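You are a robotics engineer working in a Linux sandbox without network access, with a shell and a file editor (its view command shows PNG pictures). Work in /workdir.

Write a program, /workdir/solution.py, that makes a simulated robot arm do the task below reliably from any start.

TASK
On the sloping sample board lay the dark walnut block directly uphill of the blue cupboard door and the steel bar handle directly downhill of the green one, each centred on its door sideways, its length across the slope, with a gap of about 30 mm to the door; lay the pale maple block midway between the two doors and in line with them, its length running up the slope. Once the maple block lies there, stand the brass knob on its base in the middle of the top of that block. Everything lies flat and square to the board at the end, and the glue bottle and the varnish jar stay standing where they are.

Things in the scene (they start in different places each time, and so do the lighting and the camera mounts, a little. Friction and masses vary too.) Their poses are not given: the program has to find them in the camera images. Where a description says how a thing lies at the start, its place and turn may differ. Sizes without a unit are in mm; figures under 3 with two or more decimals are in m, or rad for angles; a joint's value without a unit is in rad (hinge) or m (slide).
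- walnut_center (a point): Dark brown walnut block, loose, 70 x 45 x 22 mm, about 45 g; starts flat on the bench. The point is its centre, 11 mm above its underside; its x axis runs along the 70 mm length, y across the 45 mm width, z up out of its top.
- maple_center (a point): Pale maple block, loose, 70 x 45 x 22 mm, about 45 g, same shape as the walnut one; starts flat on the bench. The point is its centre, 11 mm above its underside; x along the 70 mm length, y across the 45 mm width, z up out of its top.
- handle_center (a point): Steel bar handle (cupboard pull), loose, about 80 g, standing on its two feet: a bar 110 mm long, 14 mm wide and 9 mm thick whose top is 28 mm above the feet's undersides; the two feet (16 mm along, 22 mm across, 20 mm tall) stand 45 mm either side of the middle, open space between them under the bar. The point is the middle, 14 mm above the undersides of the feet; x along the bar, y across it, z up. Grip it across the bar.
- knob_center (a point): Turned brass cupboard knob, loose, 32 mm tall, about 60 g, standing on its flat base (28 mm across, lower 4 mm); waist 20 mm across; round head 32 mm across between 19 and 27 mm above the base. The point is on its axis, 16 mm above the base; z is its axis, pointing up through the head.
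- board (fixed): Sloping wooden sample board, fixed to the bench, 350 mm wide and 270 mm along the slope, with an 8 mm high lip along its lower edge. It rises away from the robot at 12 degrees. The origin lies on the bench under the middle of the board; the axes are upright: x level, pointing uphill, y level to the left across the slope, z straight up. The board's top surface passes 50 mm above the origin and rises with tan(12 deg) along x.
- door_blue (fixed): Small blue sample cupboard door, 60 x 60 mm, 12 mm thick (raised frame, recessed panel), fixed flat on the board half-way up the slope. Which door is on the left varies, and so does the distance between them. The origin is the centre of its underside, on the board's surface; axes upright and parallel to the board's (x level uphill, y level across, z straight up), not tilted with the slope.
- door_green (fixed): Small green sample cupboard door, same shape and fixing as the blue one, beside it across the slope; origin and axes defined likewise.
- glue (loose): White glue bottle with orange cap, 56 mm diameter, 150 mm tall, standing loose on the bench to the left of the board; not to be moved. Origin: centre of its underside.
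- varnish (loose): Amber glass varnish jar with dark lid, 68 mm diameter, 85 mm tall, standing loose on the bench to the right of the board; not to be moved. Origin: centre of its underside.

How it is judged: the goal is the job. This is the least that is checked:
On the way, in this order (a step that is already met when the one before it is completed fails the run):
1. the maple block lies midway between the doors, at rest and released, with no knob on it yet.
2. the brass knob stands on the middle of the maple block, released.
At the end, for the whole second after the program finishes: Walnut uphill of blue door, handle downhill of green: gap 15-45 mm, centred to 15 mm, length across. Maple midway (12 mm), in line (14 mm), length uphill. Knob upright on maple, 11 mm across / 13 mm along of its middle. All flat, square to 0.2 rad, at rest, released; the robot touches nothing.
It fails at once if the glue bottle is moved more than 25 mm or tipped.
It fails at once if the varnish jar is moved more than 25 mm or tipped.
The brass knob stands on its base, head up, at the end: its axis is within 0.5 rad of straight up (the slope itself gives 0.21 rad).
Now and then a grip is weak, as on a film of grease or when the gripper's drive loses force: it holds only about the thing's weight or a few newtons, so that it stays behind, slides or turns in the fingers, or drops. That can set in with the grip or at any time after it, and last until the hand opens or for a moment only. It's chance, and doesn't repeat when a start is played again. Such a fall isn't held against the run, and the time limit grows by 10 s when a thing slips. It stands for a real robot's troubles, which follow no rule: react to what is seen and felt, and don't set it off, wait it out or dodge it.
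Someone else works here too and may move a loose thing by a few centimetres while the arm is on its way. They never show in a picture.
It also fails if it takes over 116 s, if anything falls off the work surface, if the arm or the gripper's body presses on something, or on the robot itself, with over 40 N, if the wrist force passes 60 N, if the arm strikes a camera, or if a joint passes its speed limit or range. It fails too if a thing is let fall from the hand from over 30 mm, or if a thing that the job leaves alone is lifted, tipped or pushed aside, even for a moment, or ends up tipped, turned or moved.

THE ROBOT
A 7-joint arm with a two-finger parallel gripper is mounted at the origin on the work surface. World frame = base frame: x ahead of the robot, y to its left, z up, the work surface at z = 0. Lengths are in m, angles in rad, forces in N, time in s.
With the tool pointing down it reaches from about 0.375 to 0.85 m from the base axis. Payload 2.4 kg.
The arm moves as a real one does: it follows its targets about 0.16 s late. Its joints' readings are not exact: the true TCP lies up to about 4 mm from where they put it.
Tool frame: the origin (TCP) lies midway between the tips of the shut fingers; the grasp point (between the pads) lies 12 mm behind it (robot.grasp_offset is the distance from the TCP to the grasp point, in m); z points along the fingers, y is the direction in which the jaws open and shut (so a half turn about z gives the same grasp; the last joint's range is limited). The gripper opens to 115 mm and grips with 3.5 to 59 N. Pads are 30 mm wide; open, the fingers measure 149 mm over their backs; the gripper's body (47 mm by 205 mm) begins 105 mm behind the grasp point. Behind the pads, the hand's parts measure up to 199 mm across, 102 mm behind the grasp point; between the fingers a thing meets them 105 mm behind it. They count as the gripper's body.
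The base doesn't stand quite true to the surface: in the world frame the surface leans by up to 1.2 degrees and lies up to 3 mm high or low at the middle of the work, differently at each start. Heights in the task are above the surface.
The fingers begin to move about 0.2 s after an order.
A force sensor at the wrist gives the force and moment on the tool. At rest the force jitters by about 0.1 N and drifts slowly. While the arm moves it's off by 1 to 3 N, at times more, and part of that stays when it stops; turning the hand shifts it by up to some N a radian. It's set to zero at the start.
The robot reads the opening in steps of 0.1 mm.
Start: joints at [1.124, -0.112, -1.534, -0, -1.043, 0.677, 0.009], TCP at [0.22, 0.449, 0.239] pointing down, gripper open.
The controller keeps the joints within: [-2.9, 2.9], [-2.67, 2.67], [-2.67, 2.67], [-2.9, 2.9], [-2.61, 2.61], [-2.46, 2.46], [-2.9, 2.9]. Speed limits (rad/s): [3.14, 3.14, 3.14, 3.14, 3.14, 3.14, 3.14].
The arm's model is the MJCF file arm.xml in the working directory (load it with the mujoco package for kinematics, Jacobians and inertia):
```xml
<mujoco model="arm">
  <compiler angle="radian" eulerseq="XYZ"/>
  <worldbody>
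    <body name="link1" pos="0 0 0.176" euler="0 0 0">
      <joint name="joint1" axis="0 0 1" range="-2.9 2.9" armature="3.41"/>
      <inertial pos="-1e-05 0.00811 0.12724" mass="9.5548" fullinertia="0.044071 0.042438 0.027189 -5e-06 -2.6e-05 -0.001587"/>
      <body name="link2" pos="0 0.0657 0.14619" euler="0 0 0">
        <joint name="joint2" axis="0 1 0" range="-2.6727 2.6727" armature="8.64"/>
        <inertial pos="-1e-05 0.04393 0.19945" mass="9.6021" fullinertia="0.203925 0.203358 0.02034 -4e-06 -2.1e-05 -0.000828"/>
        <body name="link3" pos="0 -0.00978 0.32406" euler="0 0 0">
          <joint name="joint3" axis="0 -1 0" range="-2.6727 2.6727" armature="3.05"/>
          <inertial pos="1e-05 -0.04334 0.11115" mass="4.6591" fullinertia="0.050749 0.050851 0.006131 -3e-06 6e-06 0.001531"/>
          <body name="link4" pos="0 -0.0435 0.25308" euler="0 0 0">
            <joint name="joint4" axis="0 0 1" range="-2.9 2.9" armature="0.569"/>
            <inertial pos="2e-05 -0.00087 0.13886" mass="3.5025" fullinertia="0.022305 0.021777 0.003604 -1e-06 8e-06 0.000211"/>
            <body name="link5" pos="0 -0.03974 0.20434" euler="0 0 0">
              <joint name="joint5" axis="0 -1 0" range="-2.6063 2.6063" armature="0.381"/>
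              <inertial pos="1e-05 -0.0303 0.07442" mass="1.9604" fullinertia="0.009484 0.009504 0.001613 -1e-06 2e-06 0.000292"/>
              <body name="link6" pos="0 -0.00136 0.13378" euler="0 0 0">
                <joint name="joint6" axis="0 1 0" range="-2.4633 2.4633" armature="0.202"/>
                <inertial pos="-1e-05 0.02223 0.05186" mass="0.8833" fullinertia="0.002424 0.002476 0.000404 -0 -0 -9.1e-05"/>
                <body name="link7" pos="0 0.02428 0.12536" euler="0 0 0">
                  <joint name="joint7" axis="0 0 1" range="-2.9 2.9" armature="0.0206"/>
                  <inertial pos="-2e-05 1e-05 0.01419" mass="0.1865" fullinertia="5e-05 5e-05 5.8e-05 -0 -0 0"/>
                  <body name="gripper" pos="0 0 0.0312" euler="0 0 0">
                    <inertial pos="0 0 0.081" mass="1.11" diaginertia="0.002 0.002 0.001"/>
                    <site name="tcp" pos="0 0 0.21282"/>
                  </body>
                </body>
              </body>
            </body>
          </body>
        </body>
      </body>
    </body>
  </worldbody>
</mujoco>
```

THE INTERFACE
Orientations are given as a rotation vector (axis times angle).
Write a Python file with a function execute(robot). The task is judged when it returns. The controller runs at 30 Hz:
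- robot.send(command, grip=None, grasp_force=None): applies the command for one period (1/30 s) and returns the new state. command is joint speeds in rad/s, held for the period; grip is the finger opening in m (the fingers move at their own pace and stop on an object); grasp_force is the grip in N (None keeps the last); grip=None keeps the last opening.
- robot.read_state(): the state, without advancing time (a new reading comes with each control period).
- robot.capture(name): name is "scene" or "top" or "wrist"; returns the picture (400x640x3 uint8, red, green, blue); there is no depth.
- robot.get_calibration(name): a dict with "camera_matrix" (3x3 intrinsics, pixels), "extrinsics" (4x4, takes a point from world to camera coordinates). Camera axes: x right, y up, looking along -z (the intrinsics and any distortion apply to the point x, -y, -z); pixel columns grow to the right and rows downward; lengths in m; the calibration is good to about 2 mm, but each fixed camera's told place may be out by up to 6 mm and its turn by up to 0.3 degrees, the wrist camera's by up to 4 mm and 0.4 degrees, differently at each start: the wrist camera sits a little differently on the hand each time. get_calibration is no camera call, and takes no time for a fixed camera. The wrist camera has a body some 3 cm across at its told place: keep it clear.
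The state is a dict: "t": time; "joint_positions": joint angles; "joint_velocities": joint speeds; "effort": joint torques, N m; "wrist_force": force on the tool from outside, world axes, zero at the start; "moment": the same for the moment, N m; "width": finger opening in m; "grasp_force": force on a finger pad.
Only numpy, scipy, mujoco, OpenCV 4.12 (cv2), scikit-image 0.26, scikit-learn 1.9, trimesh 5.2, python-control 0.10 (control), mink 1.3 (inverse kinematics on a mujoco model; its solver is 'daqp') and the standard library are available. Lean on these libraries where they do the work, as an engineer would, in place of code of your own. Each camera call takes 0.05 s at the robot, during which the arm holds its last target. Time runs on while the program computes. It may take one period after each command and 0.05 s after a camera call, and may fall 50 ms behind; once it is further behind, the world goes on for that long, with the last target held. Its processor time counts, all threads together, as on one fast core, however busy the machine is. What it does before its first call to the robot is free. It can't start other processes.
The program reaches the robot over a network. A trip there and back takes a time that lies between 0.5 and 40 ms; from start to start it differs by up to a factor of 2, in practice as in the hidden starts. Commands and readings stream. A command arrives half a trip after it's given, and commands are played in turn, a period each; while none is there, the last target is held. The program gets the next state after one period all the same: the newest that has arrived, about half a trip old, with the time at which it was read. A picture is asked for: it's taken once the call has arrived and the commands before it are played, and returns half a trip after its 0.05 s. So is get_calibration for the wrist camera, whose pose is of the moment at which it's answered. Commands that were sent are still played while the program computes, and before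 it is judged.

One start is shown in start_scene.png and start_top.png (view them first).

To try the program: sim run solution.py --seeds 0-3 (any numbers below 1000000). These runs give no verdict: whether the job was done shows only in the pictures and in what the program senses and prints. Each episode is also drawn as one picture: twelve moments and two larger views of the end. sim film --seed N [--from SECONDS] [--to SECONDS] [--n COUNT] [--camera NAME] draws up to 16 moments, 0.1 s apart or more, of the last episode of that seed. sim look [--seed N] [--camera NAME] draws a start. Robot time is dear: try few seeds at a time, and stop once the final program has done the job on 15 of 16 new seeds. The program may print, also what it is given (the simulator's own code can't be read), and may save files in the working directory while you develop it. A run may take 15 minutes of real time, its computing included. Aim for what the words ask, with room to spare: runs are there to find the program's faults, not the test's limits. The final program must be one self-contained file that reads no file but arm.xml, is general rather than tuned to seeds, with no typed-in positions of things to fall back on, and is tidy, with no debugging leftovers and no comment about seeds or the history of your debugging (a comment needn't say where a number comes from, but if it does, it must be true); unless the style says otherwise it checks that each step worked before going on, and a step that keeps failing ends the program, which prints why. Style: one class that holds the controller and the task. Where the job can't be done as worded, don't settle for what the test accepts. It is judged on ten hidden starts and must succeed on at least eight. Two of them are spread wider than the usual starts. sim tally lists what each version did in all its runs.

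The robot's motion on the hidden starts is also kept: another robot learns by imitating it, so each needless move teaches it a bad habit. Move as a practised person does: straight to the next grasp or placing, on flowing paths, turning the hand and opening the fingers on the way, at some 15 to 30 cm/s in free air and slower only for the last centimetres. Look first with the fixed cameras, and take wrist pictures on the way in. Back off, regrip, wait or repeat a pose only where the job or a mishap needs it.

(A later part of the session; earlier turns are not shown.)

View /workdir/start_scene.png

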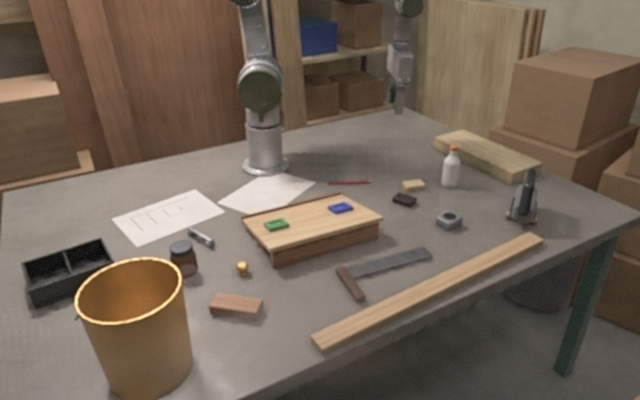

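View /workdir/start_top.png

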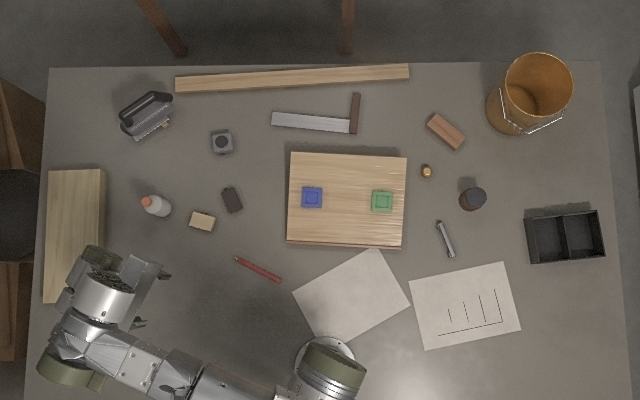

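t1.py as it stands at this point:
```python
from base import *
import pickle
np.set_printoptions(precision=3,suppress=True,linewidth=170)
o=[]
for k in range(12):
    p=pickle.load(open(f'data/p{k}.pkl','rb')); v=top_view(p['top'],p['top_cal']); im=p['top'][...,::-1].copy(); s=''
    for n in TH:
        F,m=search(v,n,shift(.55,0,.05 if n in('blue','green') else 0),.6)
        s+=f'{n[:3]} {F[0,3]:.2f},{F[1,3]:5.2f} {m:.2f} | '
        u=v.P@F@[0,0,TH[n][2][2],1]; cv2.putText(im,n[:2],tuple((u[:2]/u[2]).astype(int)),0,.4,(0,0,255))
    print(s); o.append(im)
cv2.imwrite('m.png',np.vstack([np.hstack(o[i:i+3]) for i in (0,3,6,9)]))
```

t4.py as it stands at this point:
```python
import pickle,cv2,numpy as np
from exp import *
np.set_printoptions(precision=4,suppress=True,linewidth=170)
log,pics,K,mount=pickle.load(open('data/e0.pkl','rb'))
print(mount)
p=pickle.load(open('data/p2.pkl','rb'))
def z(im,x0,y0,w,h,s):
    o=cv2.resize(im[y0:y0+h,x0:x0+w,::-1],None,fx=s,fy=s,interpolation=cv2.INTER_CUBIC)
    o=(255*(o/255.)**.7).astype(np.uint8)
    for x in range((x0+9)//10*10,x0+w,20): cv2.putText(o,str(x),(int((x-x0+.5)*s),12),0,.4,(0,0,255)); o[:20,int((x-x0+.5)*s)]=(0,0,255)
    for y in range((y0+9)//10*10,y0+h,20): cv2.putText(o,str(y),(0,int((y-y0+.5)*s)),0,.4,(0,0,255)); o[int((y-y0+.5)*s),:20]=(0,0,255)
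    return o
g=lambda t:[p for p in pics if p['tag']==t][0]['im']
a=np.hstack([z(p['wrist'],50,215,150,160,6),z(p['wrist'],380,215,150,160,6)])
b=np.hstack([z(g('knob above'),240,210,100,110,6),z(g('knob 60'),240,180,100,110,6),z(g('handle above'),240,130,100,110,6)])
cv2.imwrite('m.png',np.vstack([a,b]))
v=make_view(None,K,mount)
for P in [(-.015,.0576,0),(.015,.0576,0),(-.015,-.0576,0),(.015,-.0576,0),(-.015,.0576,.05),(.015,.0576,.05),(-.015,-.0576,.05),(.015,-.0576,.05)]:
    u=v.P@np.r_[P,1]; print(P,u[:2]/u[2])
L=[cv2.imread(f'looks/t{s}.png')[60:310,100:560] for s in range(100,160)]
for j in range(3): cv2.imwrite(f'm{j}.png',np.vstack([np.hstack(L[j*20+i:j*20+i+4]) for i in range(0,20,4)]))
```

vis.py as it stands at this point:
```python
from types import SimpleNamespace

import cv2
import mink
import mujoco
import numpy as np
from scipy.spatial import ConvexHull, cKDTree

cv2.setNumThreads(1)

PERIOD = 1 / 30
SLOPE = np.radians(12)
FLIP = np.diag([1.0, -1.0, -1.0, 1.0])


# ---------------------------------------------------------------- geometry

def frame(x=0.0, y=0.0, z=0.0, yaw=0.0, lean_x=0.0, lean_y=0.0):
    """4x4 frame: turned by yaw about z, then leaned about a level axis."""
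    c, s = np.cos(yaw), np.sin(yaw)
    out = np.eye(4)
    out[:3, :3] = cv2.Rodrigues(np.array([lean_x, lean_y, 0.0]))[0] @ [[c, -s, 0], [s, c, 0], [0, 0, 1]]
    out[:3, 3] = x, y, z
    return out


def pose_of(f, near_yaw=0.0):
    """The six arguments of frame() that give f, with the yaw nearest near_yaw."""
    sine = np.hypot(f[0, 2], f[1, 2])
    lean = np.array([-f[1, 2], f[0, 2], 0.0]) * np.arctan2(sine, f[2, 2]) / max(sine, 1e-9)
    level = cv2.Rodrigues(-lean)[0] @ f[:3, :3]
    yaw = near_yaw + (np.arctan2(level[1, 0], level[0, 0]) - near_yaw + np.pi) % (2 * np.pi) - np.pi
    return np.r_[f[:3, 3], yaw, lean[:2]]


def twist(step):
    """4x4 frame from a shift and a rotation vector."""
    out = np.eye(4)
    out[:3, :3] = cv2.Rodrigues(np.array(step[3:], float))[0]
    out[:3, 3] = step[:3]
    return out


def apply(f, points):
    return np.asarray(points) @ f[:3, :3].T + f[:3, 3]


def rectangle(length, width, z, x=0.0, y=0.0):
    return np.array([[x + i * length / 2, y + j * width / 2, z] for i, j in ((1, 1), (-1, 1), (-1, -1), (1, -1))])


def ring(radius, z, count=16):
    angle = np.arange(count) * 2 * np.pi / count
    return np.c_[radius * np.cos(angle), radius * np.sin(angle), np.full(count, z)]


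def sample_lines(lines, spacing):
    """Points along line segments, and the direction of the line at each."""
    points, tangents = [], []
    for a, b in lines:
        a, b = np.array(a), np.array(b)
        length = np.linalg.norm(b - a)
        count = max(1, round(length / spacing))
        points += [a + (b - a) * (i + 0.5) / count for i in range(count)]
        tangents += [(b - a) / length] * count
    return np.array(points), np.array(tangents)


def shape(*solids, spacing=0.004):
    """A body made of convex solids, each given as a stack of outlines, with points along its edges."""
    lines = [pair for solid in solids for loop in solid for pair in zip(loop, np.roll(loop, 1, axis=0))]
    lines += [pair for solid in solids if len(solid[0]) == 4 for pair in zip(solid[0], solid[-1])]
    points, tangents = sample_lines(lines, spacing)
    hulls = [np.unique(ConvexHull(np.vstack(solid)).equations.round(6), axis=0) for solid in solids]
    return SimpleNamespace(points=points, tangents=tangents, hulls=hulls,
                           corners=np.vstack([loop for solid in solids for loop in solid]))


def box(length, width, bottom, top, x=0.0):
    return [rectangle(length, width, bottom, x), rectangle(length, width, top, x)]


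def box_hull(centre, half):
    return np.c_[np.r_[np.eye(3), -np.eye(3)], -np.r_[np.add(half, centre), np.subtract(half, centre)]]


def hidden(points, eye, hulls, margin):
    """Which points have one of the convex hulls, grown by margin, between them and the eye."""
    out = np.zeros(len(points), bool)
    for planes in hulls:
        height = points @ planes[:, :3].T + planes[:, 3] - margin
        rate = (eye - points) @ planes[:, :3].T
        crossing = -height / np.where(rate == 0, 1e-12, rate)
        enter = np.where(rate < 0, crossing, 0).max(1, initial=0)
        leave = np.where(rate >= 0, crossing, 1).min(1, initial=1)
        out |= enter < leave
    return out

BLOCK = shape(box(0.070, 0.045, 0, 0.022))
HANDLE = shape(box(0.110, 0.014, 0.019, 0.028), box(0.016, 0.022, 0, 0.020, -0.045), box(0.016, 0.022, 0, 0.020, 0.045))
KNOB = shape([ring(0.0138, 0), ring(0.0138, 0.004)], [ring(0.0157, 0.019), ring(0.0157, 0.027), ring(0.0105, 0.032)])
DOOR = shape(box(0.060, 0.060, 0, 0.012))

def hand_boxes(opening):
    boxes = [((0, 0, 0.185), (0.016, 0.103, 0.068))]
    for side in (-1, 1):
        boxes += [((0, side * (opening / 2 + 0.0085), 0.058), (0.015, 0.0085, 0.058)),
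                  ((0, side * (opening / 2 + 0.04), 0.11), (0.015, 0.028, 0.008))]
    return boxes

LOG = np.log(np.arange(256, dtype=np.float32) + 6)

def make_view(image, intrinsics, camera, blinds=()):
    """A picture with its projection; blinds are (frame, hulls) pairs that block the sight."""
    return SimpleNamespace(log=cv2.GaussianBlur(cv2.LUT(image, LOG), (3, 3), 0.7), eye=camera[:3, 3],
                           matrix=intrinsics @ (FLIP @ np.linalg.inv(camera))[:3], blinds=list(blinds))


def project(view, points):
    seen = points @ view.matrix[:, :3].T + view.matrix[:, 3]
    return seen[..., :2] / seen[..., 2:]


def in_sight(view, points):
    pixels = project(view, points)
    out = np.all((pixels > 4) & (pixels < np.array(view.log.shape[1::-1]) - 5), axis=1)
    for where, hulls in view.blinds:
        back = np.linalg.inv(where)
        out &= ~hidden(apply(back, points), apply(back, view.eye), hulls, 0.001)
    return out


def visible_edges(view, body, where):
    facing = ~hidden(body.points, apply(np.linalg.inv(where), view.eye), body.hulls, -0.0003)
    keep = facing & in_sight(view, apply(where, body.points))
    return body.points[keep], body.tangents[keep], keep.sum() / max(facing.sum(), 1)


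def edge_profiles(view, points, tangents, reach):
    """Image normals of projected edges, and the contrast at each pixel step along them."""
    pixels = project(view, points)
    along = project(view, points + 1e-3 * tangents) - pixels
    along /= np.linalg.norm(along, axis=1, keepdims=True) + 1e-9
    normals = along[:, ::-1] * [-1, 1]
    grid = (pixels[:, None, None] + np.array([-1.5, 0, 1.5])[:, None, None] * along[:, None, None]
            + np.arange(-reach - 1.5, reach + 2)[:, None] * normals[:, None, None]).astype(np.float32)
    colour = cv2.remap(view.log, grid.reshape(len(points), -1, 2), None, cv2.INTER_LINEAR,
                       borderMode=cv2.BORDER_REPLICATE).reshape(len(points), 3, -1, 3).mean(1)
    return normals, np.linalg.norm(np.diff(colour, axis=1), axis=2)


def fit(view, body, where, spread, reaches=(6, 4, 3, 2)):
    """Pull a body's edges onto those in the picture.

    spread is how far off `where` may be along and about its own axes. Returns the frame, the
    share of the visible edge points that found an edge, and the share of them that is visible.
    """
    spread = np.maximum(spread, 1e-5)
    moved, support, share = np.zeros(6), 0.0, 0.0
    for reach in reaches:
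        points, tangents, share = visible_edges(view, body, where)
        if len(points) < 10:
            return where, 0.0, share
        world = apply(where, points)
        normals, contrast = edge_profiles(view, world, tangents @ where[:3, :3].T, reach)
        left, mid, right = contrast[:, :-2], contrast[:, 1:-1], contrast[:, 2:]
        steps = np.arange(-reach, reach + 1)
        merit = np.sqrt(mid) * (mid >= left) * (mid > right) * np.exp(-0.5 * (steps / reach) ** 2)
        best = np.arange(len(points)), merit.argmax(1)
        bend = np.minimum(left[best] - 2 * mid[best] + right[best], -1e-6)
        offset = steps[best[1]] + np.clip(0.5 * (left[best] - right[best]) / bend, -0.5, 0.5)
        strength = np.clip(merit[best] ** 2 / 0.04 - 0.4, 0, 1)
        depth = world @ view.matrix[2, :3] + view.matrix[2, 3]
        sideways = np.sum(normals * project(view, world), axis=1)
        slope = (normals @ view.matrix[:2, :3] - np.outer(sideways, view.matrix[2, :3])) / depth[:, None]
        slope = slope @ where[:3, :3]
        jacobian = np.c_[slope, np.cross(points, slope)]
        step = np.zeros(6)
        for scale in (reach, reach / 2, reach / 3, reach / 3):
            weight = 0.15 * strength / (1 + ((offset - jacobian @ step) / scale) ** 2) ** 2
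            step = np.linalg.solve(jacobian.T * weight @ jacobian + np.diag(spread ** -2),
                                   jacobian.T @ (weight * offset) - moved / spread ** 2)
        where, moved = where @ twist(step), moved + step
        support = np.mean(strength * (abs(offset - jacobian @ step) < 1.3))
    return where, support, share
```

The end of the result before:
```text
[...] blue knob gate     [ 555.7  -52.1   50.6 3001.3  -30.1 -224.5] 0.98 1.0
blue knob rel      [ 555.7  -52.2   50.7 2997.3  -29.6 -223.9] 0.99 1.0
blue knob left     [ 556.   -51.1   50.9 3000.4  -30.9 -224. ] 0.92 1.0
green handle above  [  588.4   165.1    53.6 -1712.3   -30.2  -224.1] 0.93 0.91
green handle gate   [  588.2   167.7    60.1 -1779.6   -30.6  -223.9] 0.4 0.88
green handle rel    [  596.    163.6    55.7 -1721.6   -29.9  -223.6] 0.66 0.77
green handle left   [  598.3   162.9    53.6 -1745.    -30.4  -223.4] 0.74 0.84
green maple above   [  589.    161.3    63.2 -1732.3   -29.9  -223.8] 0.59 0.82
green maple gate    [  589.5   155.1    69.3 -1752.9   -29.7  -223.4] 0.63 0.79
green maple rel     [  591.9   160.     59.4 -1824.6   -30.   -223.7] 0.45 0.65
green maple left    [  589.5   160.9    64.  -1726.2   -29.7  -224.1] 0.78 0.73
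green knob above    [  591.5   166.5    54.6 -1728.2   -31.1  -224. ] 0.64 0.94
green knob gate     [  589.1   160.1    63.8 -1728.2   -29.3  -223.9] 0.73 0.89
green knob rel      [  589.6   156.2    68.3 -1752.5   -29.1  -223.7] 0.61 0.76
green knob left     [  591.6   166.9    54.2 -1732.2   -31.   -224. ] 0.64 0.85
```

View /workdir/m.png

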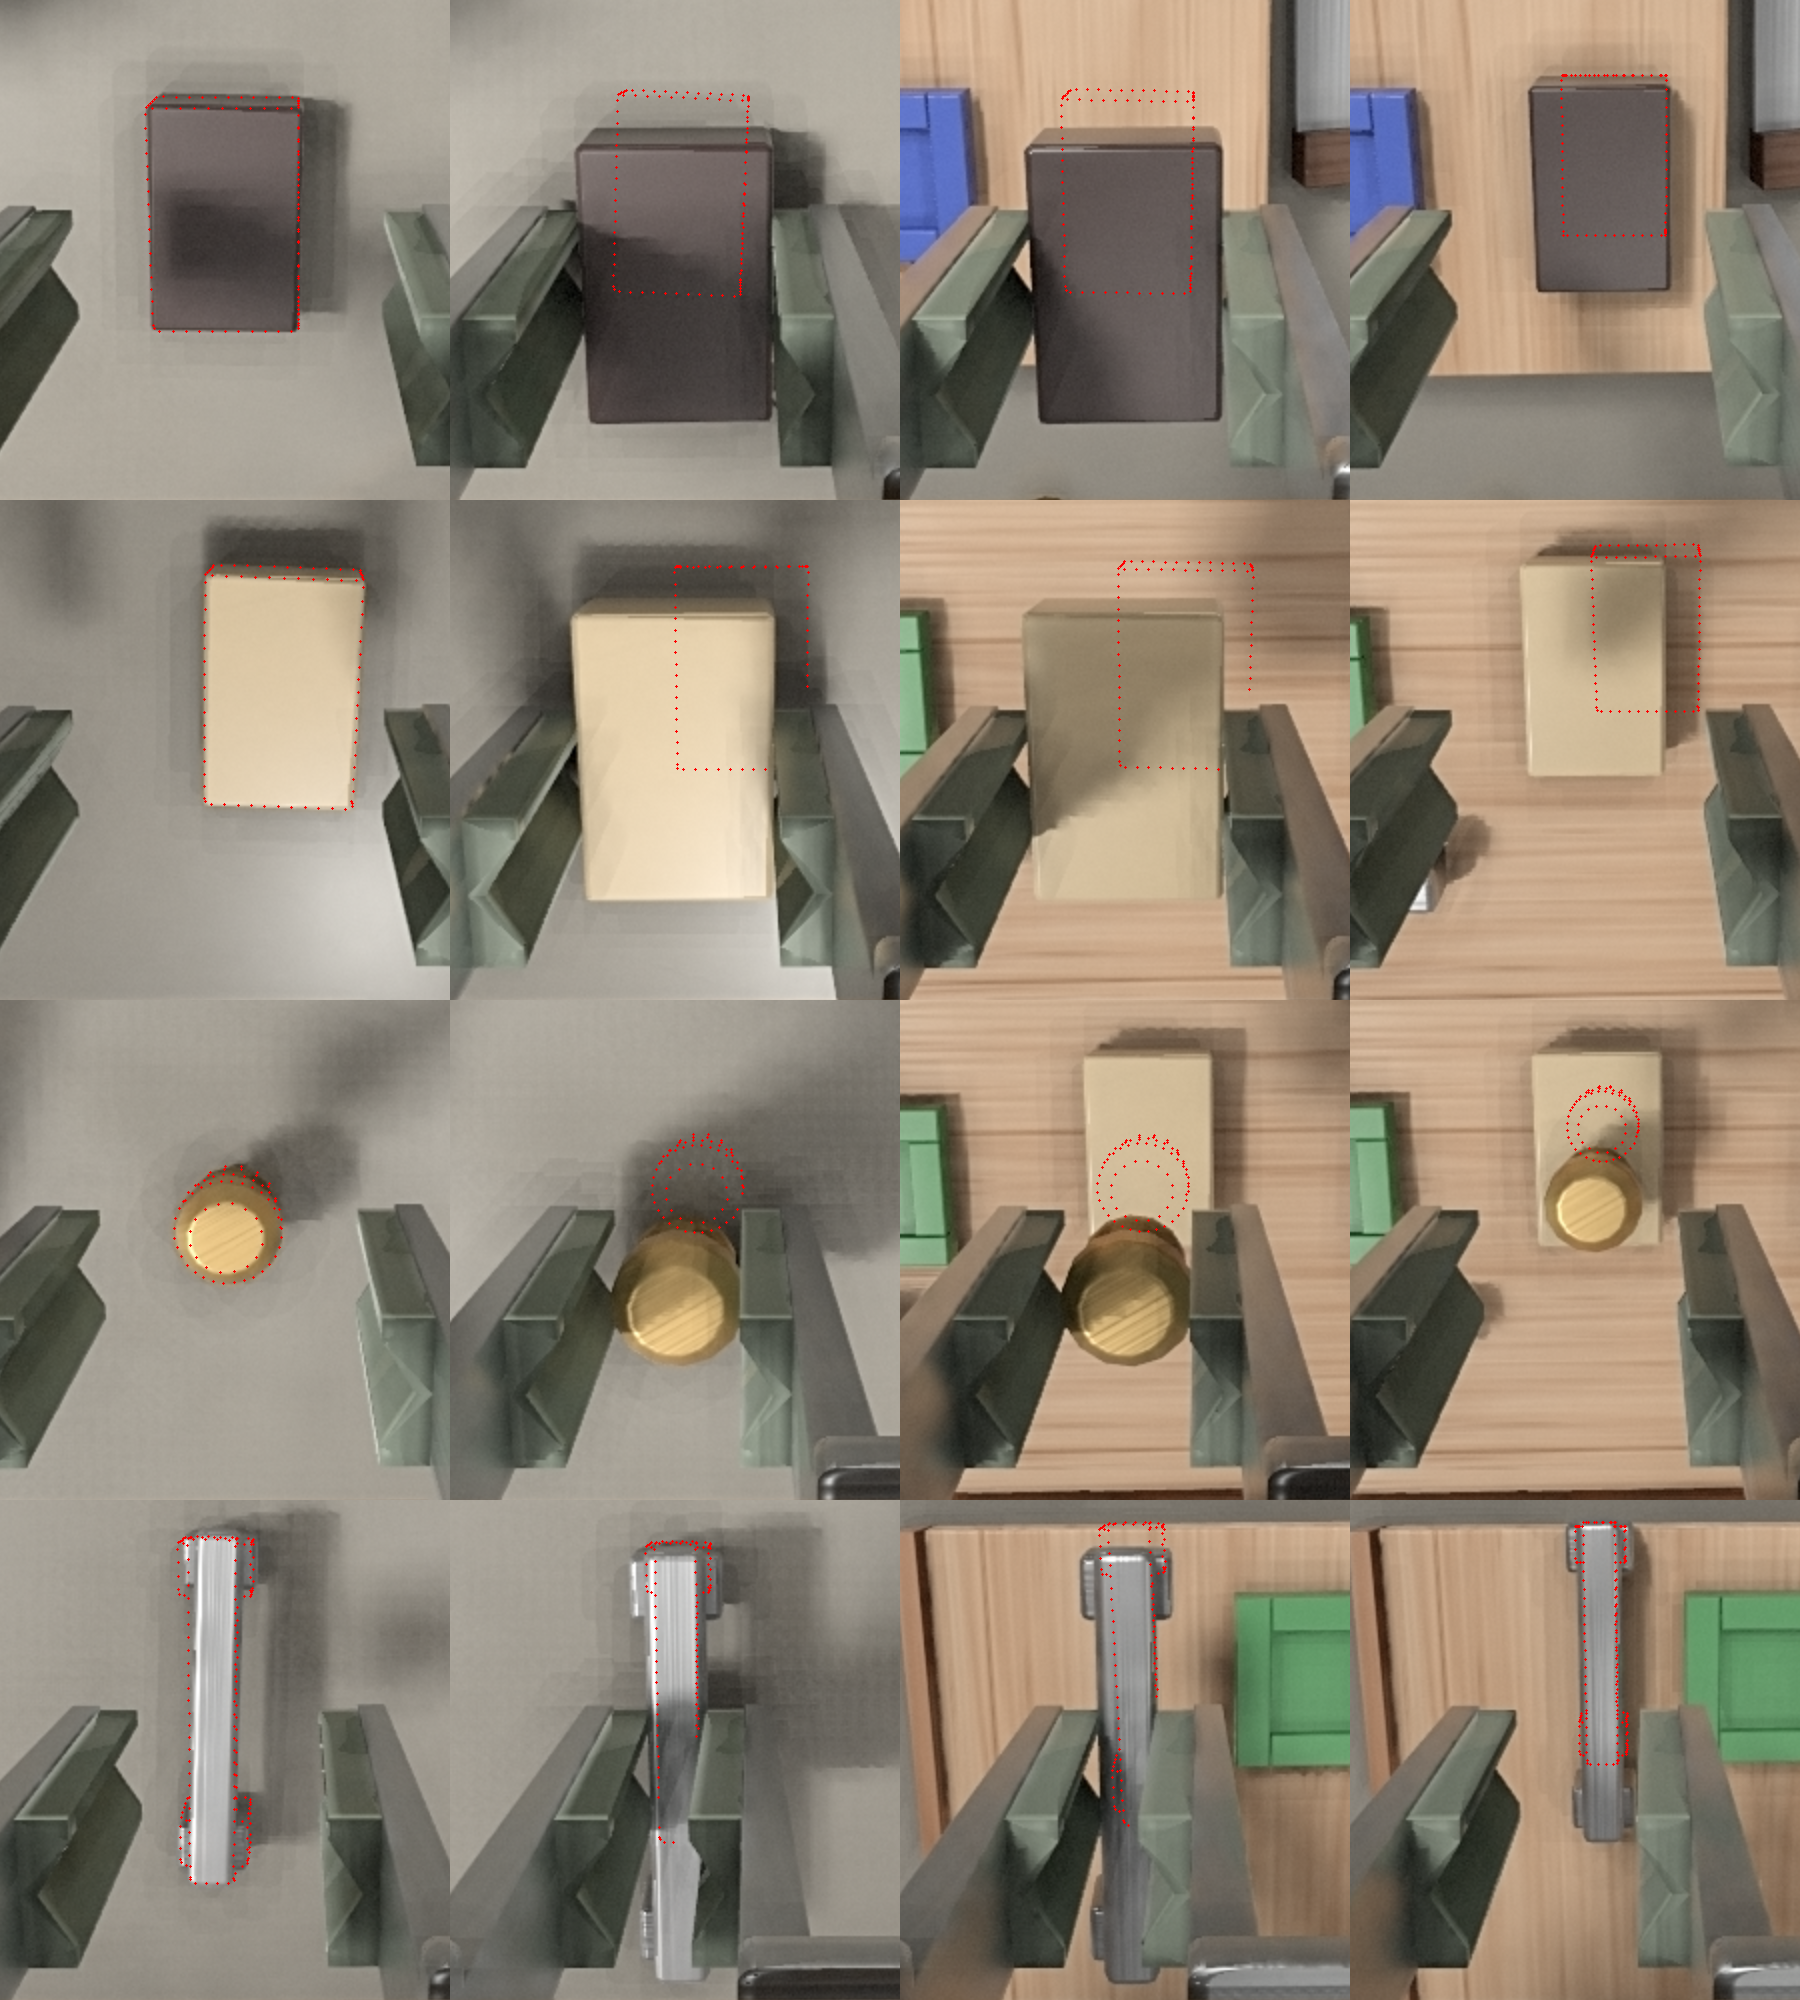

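```bash
cd /workdir; cat >> vis.py <<'E'


def rectify(view, plane, half, step):
    """The picture as seen square-on to a plane, and the place in that plane of each of its pixels."""
    nx, ny = (np.broadcast_to(half, 2) / step).astype(int)
    to_plane = np.array([[step, 0, -nx * step], [0, step, -ny * step], [0, 0, 0], [0, 0, 1]])
    patch = cv2.warpPerspective(view.log, view.matrix @ plane @ to_plane, (2 * nx + 1, 2 * ny + 1),
                                flags=cv2.INTER_LINEAR | cv2.WARP_INVERSE_MAP, borderMode=cv2.BORDER_REPLICATE)
    x, y = np.meshgrid(np.arange(-nx, nx + 1) * step, np.arange(-ny, ny + 1) * step)
    return patch, np.dstack([x, y, 0 * x])


def tint_of(log):
    """Red over green and green over blue, as logarithms: shade and shadow leave them unchanged."""
    return -np.diff(log, axis=-1)


def likeness(tints, tint, tolerance):
    offset = (tints - np.float32(tint)) / np.float32(tolerance)
    return np.exp(-0.5 * (offset[..., 0] ** 2 + offset[..., 1] ** 2) ** 2)


def make_stencil(body, rest, period, step):
    """Templates of a body seen from above, one for each turn: its area and its edges' directions."""
    seen = ~hidden(body.points, apply(np.linalg.inv(rest), [0, 0, 10.0]), body.hulls, -0.0003)
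    points, tangents = apply(rest, body.points[seen]), body.tangents[seen] @ rest[:3, :3].T
    upper = (points[:, 2] > 0.55 * points[:, 2].max()) & (abs(tangents[:, 2]) < 0.5)
    points, tangents = points[upper], tangents[upper]
    radius = int((np.linalg.norm(points[:, :2], axis=1).max() + 0.016) / step)
    size, templates = 2 * radius + 1, {}
    for yaw in np.arange(0, period, np.radians(6)):
        turn = frame(yaw=yaw)
        fine = np.zeros((4 * size, 4 * size), np.float32)
        for solid in body.solids:
            corners = (apply(turn @ rest, solid)[:, :2] / step + radius) * 4 + 1.5
            cv2.fillConvexPoly(fine, cv2.convexHull(corners.round().astype(np.int32)), 1)
        area = cv2.resize(fine, (size, size), interpolation=cv2.INTER_AREA)
        distance = cv2.distanceTransform(np.uint8(area < 0.5), cv2.DIST_L2, 3) * step
        surround = (distance > 0.006) & (distance < 0.017)
        pixels = apply(turn, points)[:, :2] / step + radius
        angle = 2 * (np.arctan2(tangents[:, 1], tangents[:, 0]) + yaw + np.pi / 2)
        share = np.clip(1 - abs(np.arange(size) - pixels[..., None]), 0, 1) / np.sqrt(len(points))
        edges = [share[:, 1].T * wave(angle) @ share[:, 0] for wave in (np.cos, np.sin)]
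        templates[yaw] = np.dstack([area / area.sum() - surround / surround.sum(), *edges]).astype(np.float32)
    return SimpleNamespace(templates=templates, rest=rest, period=period, step=step, radius=radius,
                           height=points[:, 2].mean())


def search(view, thing, stencil, ground, half, allowed=None, turn=np.pi):
    """Best match of a stencil resting on the plane `ground`, within half of its origin and turn of its x axis."""
    step, radius = stencil.step, stencil.radius
    plane = ground @ frame(z=stencil.height)
    patch, places = rectify(view, plane, np.add(half, radius * step), step)
    tints = cv2.GaussianBlur(tint_of(patch), (3, 3), 0.7) - view.bench_tint
    colour = likeness(tints, *thing.tint) - (likeness(tints, *thing.unlike) if thing.unlike else 0)
    dx, dy = (cv2.Scharr(patch, -1, *order, scale=1 / 32) for order in ((1, 0), (0, 1)))
    xx, yy, xy = (cv2.transform(a * b, np.ones((1, 3))) for a, b in ((dx, dx), (dy, dy), (dx, dy)))
    energy = xx + yy + 0.003
    features = np.dstack([colour, (xx - yy) / energy, 2 * xy / energy])
    coarse = places[::3, ::3]
    clear = in_sight(view, apply(plane, coarse.reshape(-1, 3))).reshape(coarse.shape[:2])
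    features *= cv2.erode(cv2.resize(np.float32(clear), patch.shape[1::-1]), None)[..., None]
    places = places[radius:-radius, radius:-radius]
    mask = None if allowed is None else np.uint8(allowed(apply(ground, places)))
    best = -1.0, ground
    for yaw, template in stencil.templates.items():
        if min(yaw, stencil.period - yaw) <= turn:
            _, score, _, (column, row) = cv2.minMaxLoc(cv2.matchTemplate(features, template, cv2.TM_CCORR), mask)
            if score > best[0]:
                best = score, ground @ frame(*places[row, column], yaw) @ stencil.rest
    return best
E
sed -i 's/corners=np.vstack(\[loop for solid in solids for loop in solid\]))/solids=[np.vstack(solid) for solid in solids])/' vis.py
cat > t7.py <<'E'
from vis import *
import pickle,time
np.set_printoptions(precision=2,suppress=True,linewidth=200)
N=SimpleNamespace
MT=((.06,.125),.055)
T=dict(walnut=N(b=BLOCK,p=np.pi,tint=((.07,-.045),.05),unlike=MT),maple=N(b=BLOCK,p=np.pi,tint=MT,unlike=None),knob=N(b=KNOB,p=.01,tint=((.14,.3),(.07,.13)),unlike=None),
 handle=N(b=HANDLE,p=np.pi,tint=((-.04,-.09),.055),unlike=None),blue=N(b=DOOR,p=np.pi/2,tint=((-.22,-.6),.33),unlike=None),green=N(b=DOOR,p=np.pi/2,tint=((-.45,.28),.3),unlike=None),
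 glue=N(b=shape([ring(.014,.13),ring(.014,.15)]),p=.01,tint=((.3,.15),.11),unlike=None),varnish=N(b=shape([ring(.033,.075),ring(.033,.085)]),p=.01,tint=((-.06,-.1),.07),unlike=None))
for t in T.values(): t.s=make_stencil(t.b,np.eye(4),t.p,.003)
if __name__=='__main__':
  P=[pickle.load(open(f'data/p{k}.pkl','rb')) for k in range(12)]
  D=[(p['top'],p['top_cal']) for p in P]+[(cv2.imread(f'looks/t{s}.png')[...,::-1].copy(),P[0]['top_cal']) for s in range(100,160)]
  A=[];o=[]
  for k,(im,c) in enumerate(D):
    t0=time.time(); v=make_view(im,c['camera_matrix'],np.linalg.inv(c['extrinsics']))
    v.bench_tint=np.median(tint_of(rectify(v,frame(.5),(.25,.6),.01)[0]).reshape(-1,2),0)
    R={n:search(v,T[n],T[n].s,frame(.55,0,.05),(.2,.3)) for n in('blue','green')}
    mid=(R['blue'][1][:3,3]+R['green'][1][:3,3])/2; row=[R['blue'][0],R['green'][0]]; im=im[...,::-1].copy()
    for n in('walnut','maple','knob','handle','glue','varnish'):
        def ok(p):
            d=p-mid; r=np.hypot(p[...,0],p[...,1]); m=(abs(d[...,1])>.18)&(r>.37)&(r<.85)
            if n=='glue': m&=d[...,1]>0
            elif n=='varnish': m&=d[...,1]<0
            else: m&=abs(d[...,1])<.52
            return m&(p[...,0]>np.tan(.55)*abs(p[...,1]))
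        s,F=R[n]=search(v,T[n],T[n].s,frame(mid[0]-.02,mid[1]),(.27,.62),ok); t1=time.time()
        s2,F2=search(v,T[n],T[n].s,frame(mid[0]-.02,mid[1]),(.27,.62),lambda p:ok(p)&(np.linalg.norm(p-F[:3,3],axis=-1)>.06)); t0+=time.time()-t1
        row+=[s,s2]; u=project(v,apply(F,[0,0,T[n].s.height])); cv2.putText(im,n[0],tuple(u.astype(int)),0,.5,(0,0,255))
        if s-s2<.3: print(k,n,round(s,2),round(s2,2),F[:2,3],F2[:2,3])
    A.append(row); o.append(im[60:310,100:560])
  A=np.array(A); print(time.time()-t0); print(A.min(0),np.median(A,0),A.max(0),sep='\n')
  for j in range(3): cv2.imwrite(f'm{j}.png',np.vstack([np.hstack(o[j*24+i:j*24+i+4]) for i in range(0,24,4)]))
E
python t7.py
```

```text
1 glue 1.0 0.75 [0.44 0.47] [0.54 0.29]
34 handle 0.95 0.69 [ 0.59 -0.38] [ 0.33 -0.19]
37 glue 1.05 0.76 [0.49 0.5 ] [0.4  0.26]
44 walnut 0.8 0.74 [0.35 0.33] [ 0.63 -0.19]
44 glue 0.75 0.65 [0.52 0.28] [0.68 0.47]
50 glue 0.81 0.71 [0.48 0.48] [0.57 0.36]
55 walnut 0.7 0.69 [0.62 0.22] [ 0.46 -0.4 ]
63 glue 0.74 0.48 [0.39 0.25] [0.75 0.35]
70 glue 0.86 0.75 [0.47 0.52] [0.39 0.33]
71 handle 1.03 0.74 [ 0.4  -0.41] [ 0.25 -0.33]
0.925616979598999
[1.4  1.32 0.7  0.46 1.16 0.47 1.01 0.39 0.95 0.52 0.74 0.48 0.91 0.39]
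[1.63 1.55 1.48 0.63 1.7  0.67 1.37 0.57 1.29 0.65 1.29 0.69 1.26 0.52]
[1.73 1.71 1.61 0.89 1.78 0.78 1.67 0.71 1.53 0.8  1.62 0.78 1.4  0.81]
```

View /workdir/m1.png

View /workdir/m2.png

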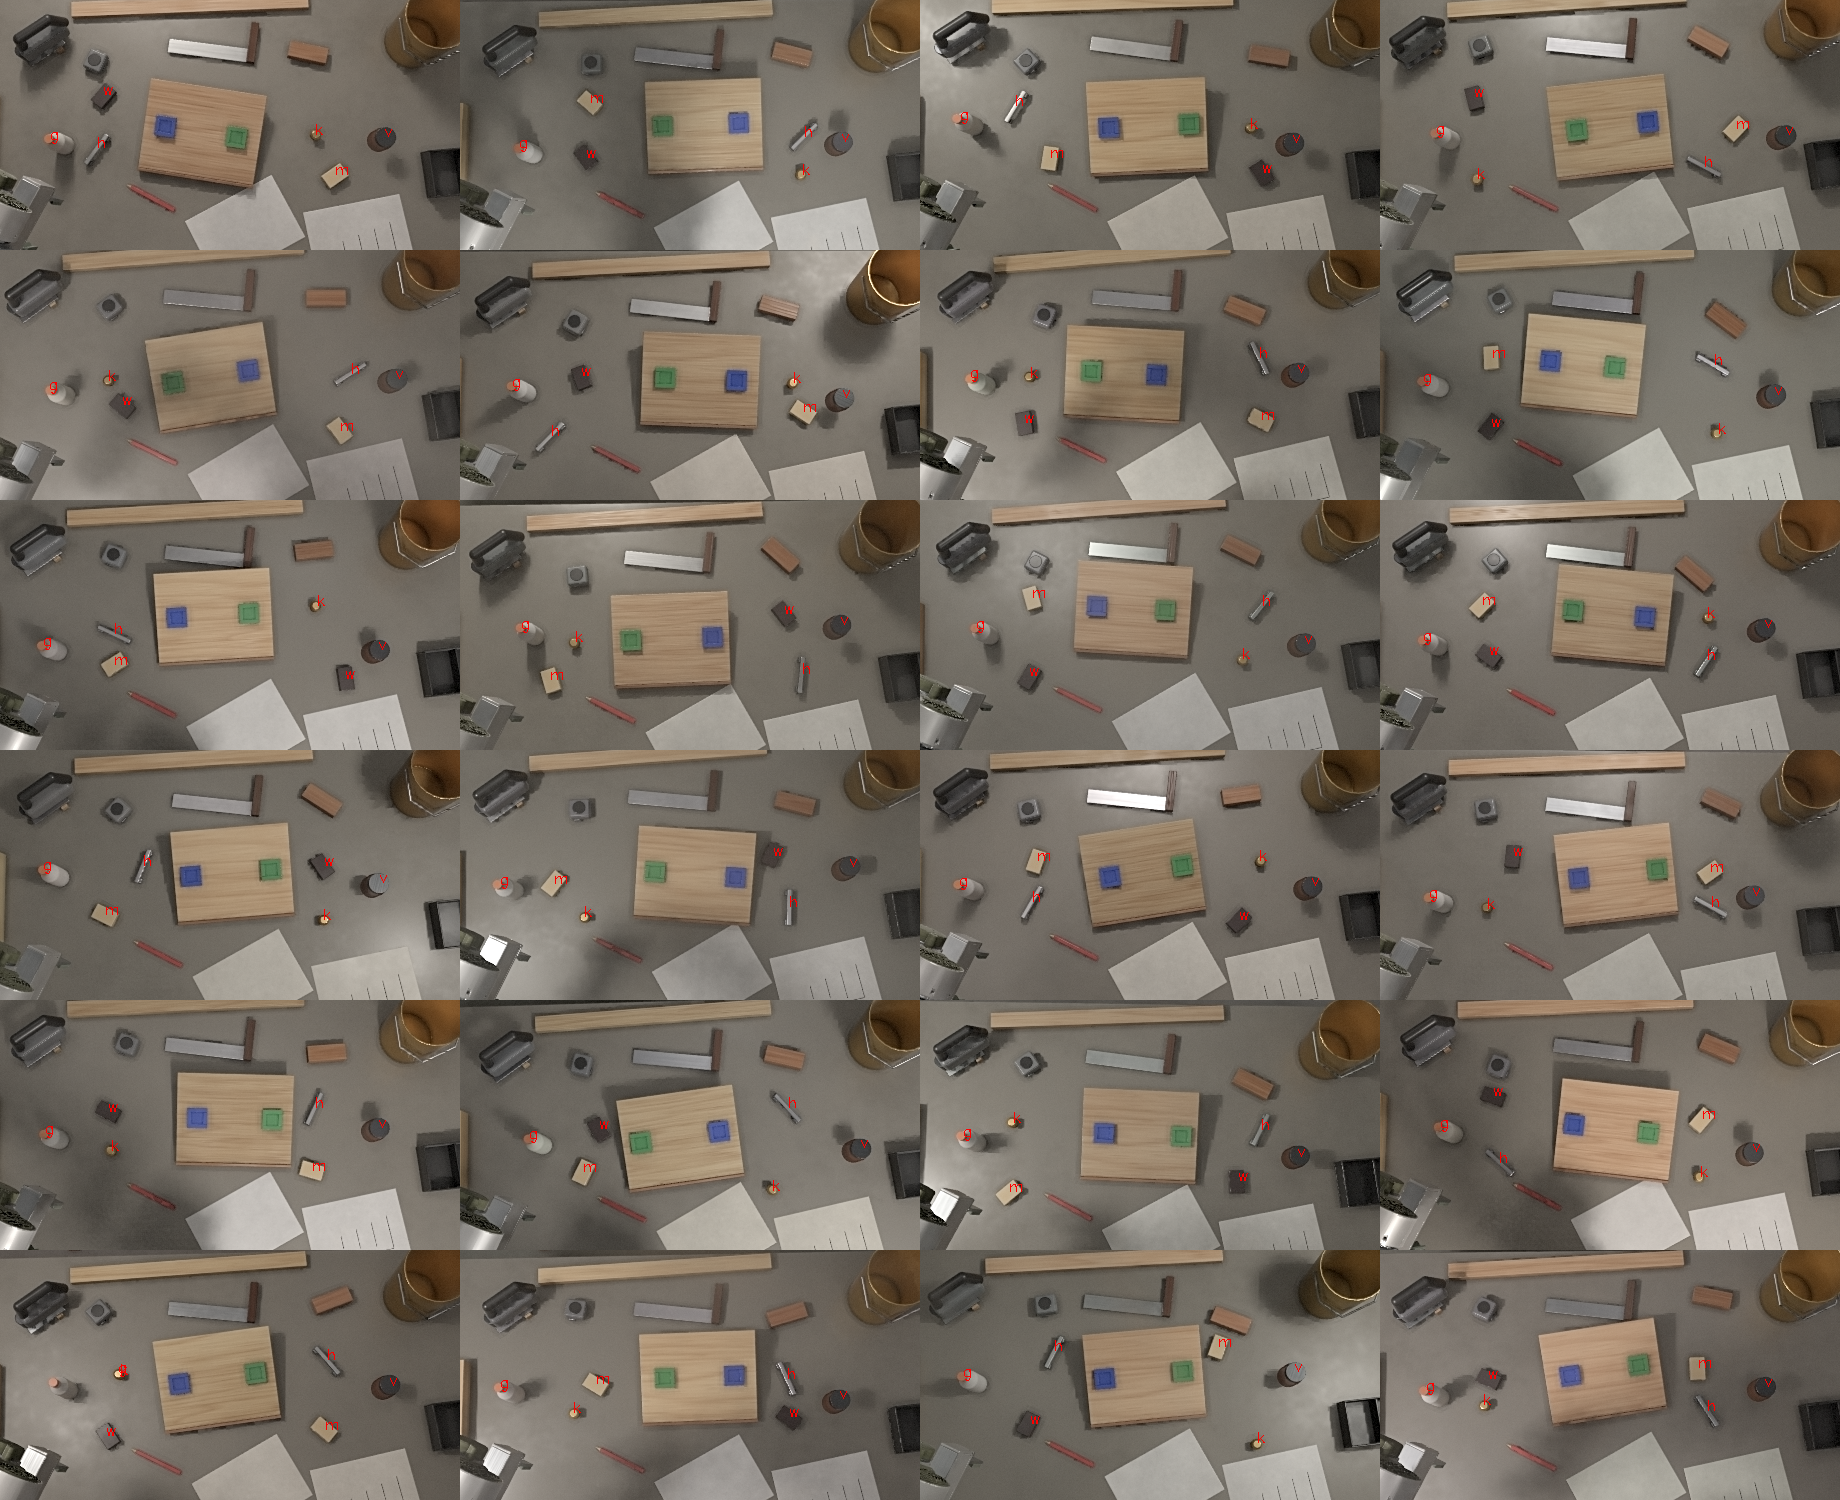

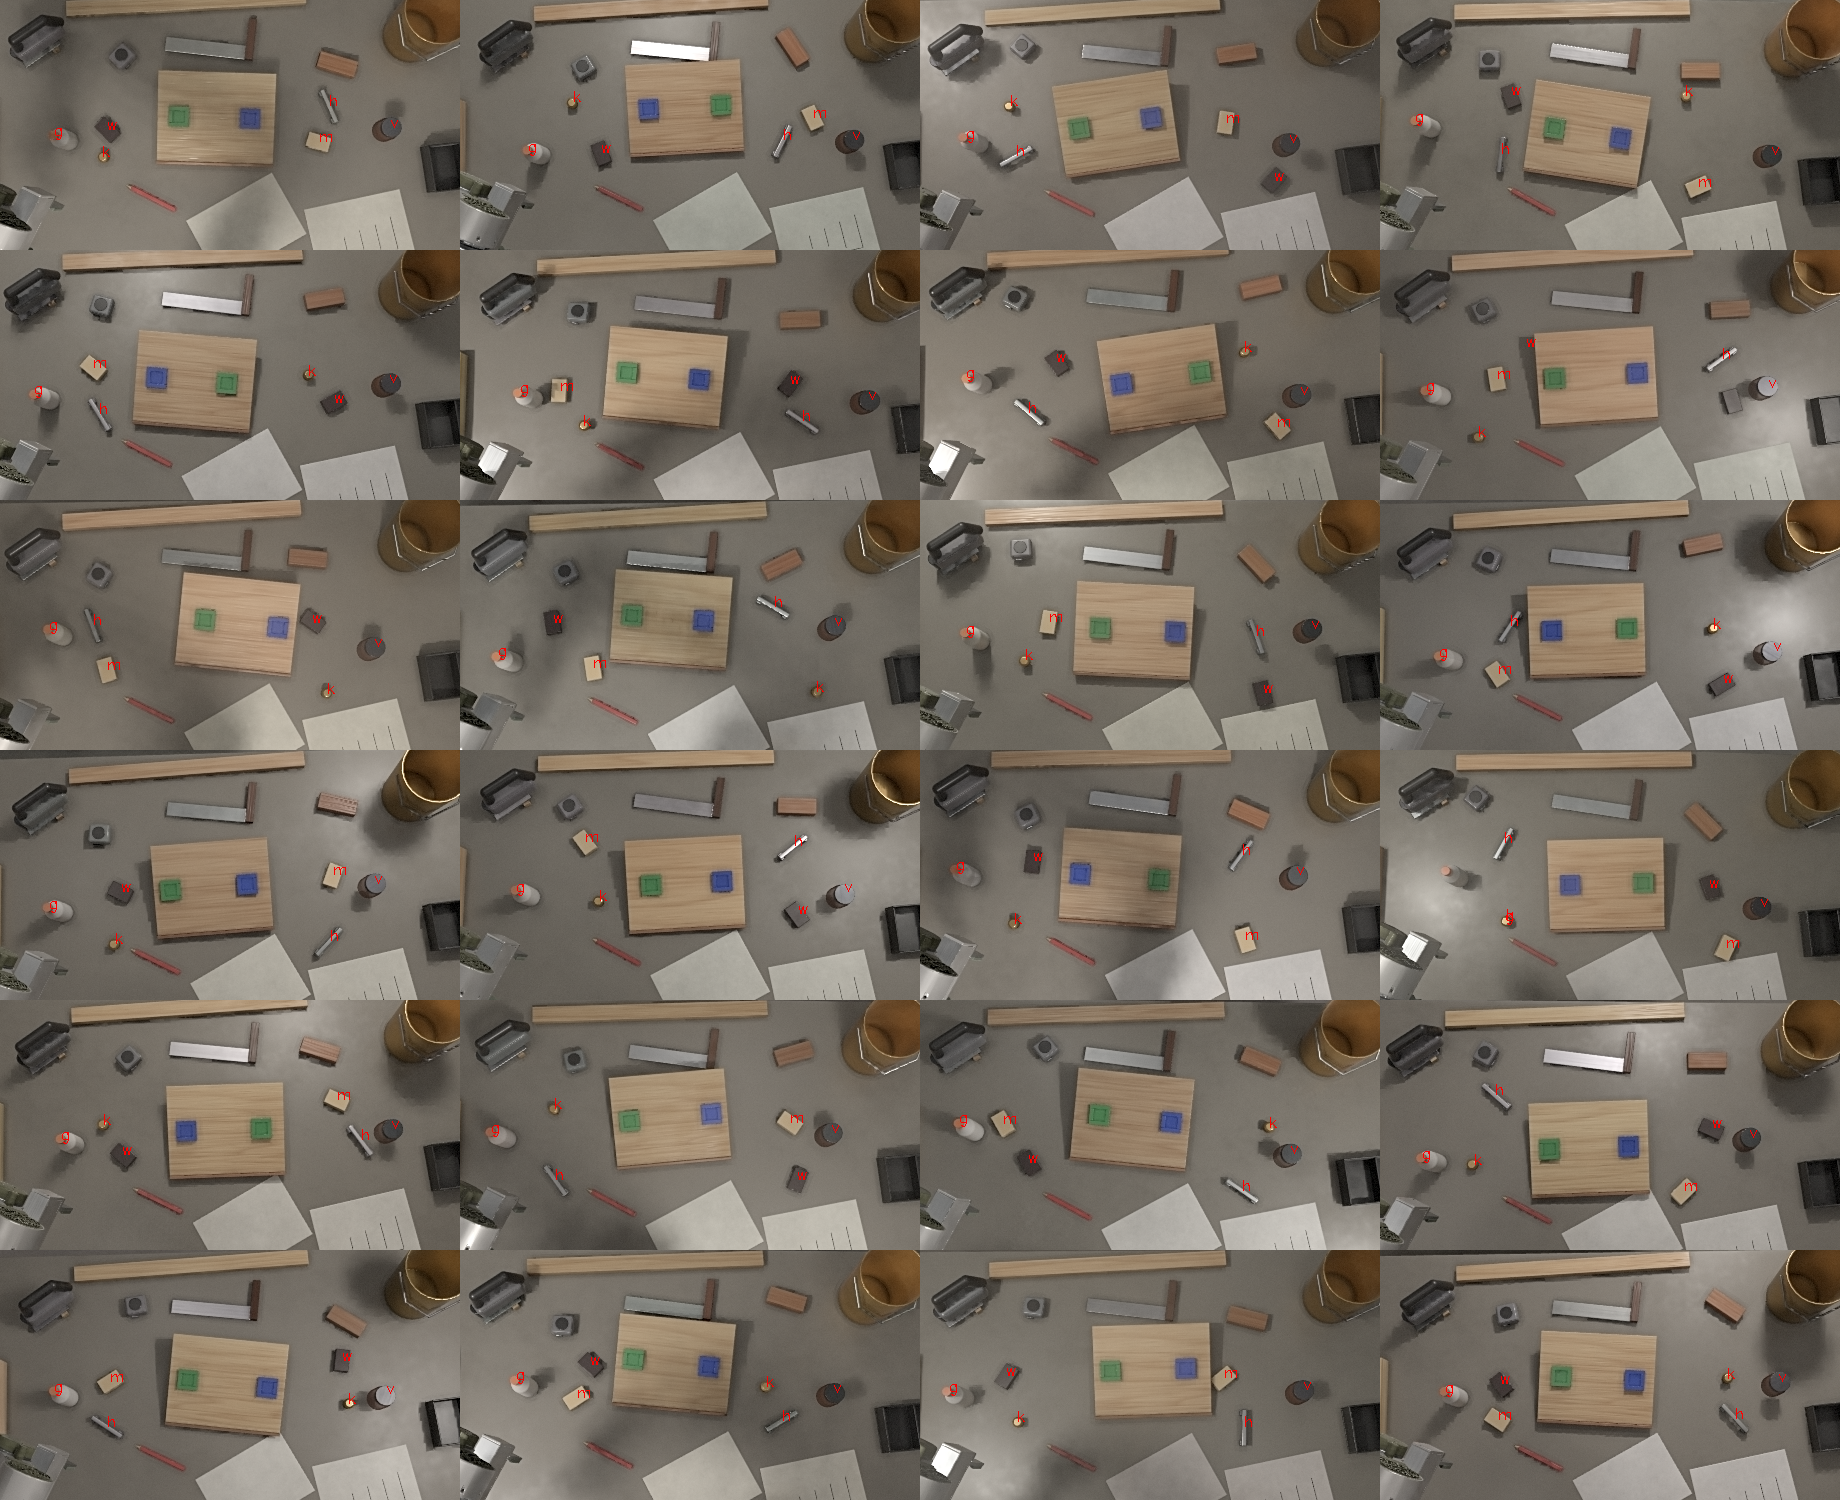

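```bash
cd /workdir; python - <<'E'
s=open('vis.py').read()
a=s.index('def make_view');b=s.index('def visible_edges')
s=s[:a]+'''def make_view(image, intrinsics, camera):
    """A picture with its projection and a mask of the pixels that are free to be searched."""
    return SimpleNamespace(log=cv2.GaussianBlur(cv2.LUT(image, LOG), (3, 3), 0.7), eye=camera[:3, 3],
                           matrix=intrinsics @ (FLIP @ np.linalg.inv(camera))[:3],
                           free=np.ones(image.shape[:2], np.uint8))


def project(view, points):
    seen = points @ view.matrix[:, :3].T + view.matrix[:, 3]
    return seen[..., :2] / seen[..., 2:]


def cover(view, points):
    """Take the outline of a convex solid out of the search."""
    outline = cv2.convexHull(project(view, points).round().astype(np.int32))
    cv2.fillConvexPoly(view.free, outline, 0)
    cv2.polylines(view.free, [outline], True, 0, 5)


def in_sight(view, points):
    pixels = np.float32(project(view, points))[None]
    return cv2.remap(view.free, pixels, None, cv2.INTER_NEAREST)[0] > 0


'''+s[b:]
a=s.index('def hidden');b=s.index('BLOCK =')
s=s[:a]+'''def self_hidden(body, eye):
    """Which edge points of a body lie behind the body itself."""
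    out = np.zeros(len(body.points), bool)
    for planes in body.hulls:
        height = body.points @ planes[:, :3].T + planes[:, 3] + 0.0003
        rate = (eye - body.points) @ planes[:, :3].T
        crossing = -height / np.where(rate == 0, 1e-12, rate)
        out |= np.where(rate < 0, crossing, 0).max(1) < np.where(rate >= 0, crossing, 1).min(1)
    return out


'''+s[b:]
s=s.replace("~hidden(body.points, apply(np.linalg.inv(where), view.eye), body.hulls, -0.0003)","~self_hidden(body, apply(np.linalg.inv(where), view.eye))")
s=s.replace("~hidden(body.points, apply(np.linalg.inv(rest), [0, 0, 10.0]), body.hulls, -0.0003)","~self_hidden(body, apply(np.linalg.inv(rest), [0, 0, 10.0]))")
a=s.index('def rectify');b=s.index('def tint_of')
s=s[:a]+'''def rectify(view, plane, half, step):
    """The picture and its mask as seen square-on to a plane, and each pixel's place in that plane."""
    nx, ny = (np.broadcast_to(half, 2) / step).astype(int)
    to_image = view.matrix @ plane @ [[step, 0, -nx * step], [0, step, -ny * step], [0, 0, 0], [0, 0, 1]]
    size, flags = (2 * nx + 1, 2 * ny + 1), cv2.INTER_LINEAR | cv2.WARP_INVERSE_MAP
    patch = cv2.warpPerspective(view.log, to_image, size, flags=flags, borderMode=cv2.BORDER_REPLICATE)
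    free = cv2.erode(cv2.warpPerspective(view.free, to_image, size, flags=flags), None)
    x, y = np.meshgrid(np.arange(-nx, nx + 1) * step, np.arange(-ny, ny + 1) * step)
    return patch, free, np.dstack([x, y, 0 * x])


'''+s[b:]
a=s.index('def likeness');b=s.index('def make_stencil')
s=s[:a]+'''def likeness(tints, thing):
    """How well tints match a thing's, anywhere between its plain look and its look in glare."""
    offset, fade = tints - np.float32(thing.tint), np.float32(np.subtract(thing.glare, thing.tint))
    offset -= np.clip(offset @ fade / (fade @ fade), 0, 1)[..., None] * fade
    return np.exp(-0.5 * ((offset[..., 0] ** 2 + offset[..., 1] ** 2) / thing.tolerance ** 2) ** 2)


'''+s[b:]
s=s.replace("patch, places = rectify","patch, free, places = rectify")
s=s.replace("    colour = likeness(tints, *thing.tint) - (likeness(tints, *thing.unlike) if thing.unlike else 0)\n","")
a=s.index('    features = np.dstack');b=s.index('    places = places[radius')
s=s[:a]+"    features = np.dstack([likeness(tints, thing), (xx - yy) / energy, 2 * xy / energy]) * free[..., None]\n"+s[b:]
open('vis.py','w').write(s)
s=open('t7.py').read()
a=s.index('MT=');b=s.index('for t in T.values')
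s=s[:a]+'''def t_(b,p,t,g,tol): return N(b=b,p=p,tint=t,glare=g,tolerance=tol)
T=dict(walnut=t_(BLOCK,np.pi,(.085,-.04),(.01,-.07),.036),maple=t_(BLOCK,np.pi,(.07,.15),(.04,.09),.045),knob=t_(KNOB,.01,(.16,.42),(.08,.18),.07),
 handle=t_(HANDLE,np.pi,(-.025,-.07),(-.06,-.13),.045),blue=t_(DOOR,np.pi/2,(-.25,-.7),(-.12,-.3),.15),green=t_(DOOR,np.pi/2,(-.5,.32),(-.2,.08),.13),
 glue=t_(shape([ring(.014,.13),ring(.014,.15)]),.01,(.38,.22),(.14,.03),.07),varnish=t_(shape([ring(.033,.075),ring(.033,.085)]),.01,(-.05,-.09),(-.08,-.15),.06))
'''+s[b:]
s=s.replace("('walnut','maple','knob','handle','glue','varnish')","('maple','knob','varnish','glue','handle','walnut')")
s=s.replace("        row+=[s,s2];","        cover(v,apply(F,np.vstack(T[n].b.solids)))\n        row+=[s,s2];")
s=s.replace("(.27,.62),lambda","(.27,.62),lambda")
open('t7.py','w').write(s)
E
python t7.py
```

```text
12 walnut 1.08 0.99 [ 0.58 -0.34] [0.76 0.15]
14 walnut 1.23 1.06 [0.4  0.32] [0.74 0.32]
37 walnut 1.0 0.84 [ 0.6  -0.29] [0.75 0.31]
46 varnish 1.12 0.85 [ 0.53 -0.46] [ 0.41 -0.63]
56 walnut 1.18 0.89 [ 0.54 -0.29] [0.69 0.37]
1.0908284187316895
[1.57 1.36 1.37 0.54 1.45 0.39 0.92 0.34 1.25 0.48 1.02 0.52 1.   0.43]
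[1.71 1.52 1.66 0.68 1.59 0.57 1.29 0.53 1.46 0.61 1.4  0.71 1.43 0.75]
[1.8  1.66 1.79 0.8  1.79 0.71 1.43 0.85 1.71 0.94 1.58 0.86 1.58 1.09]
```

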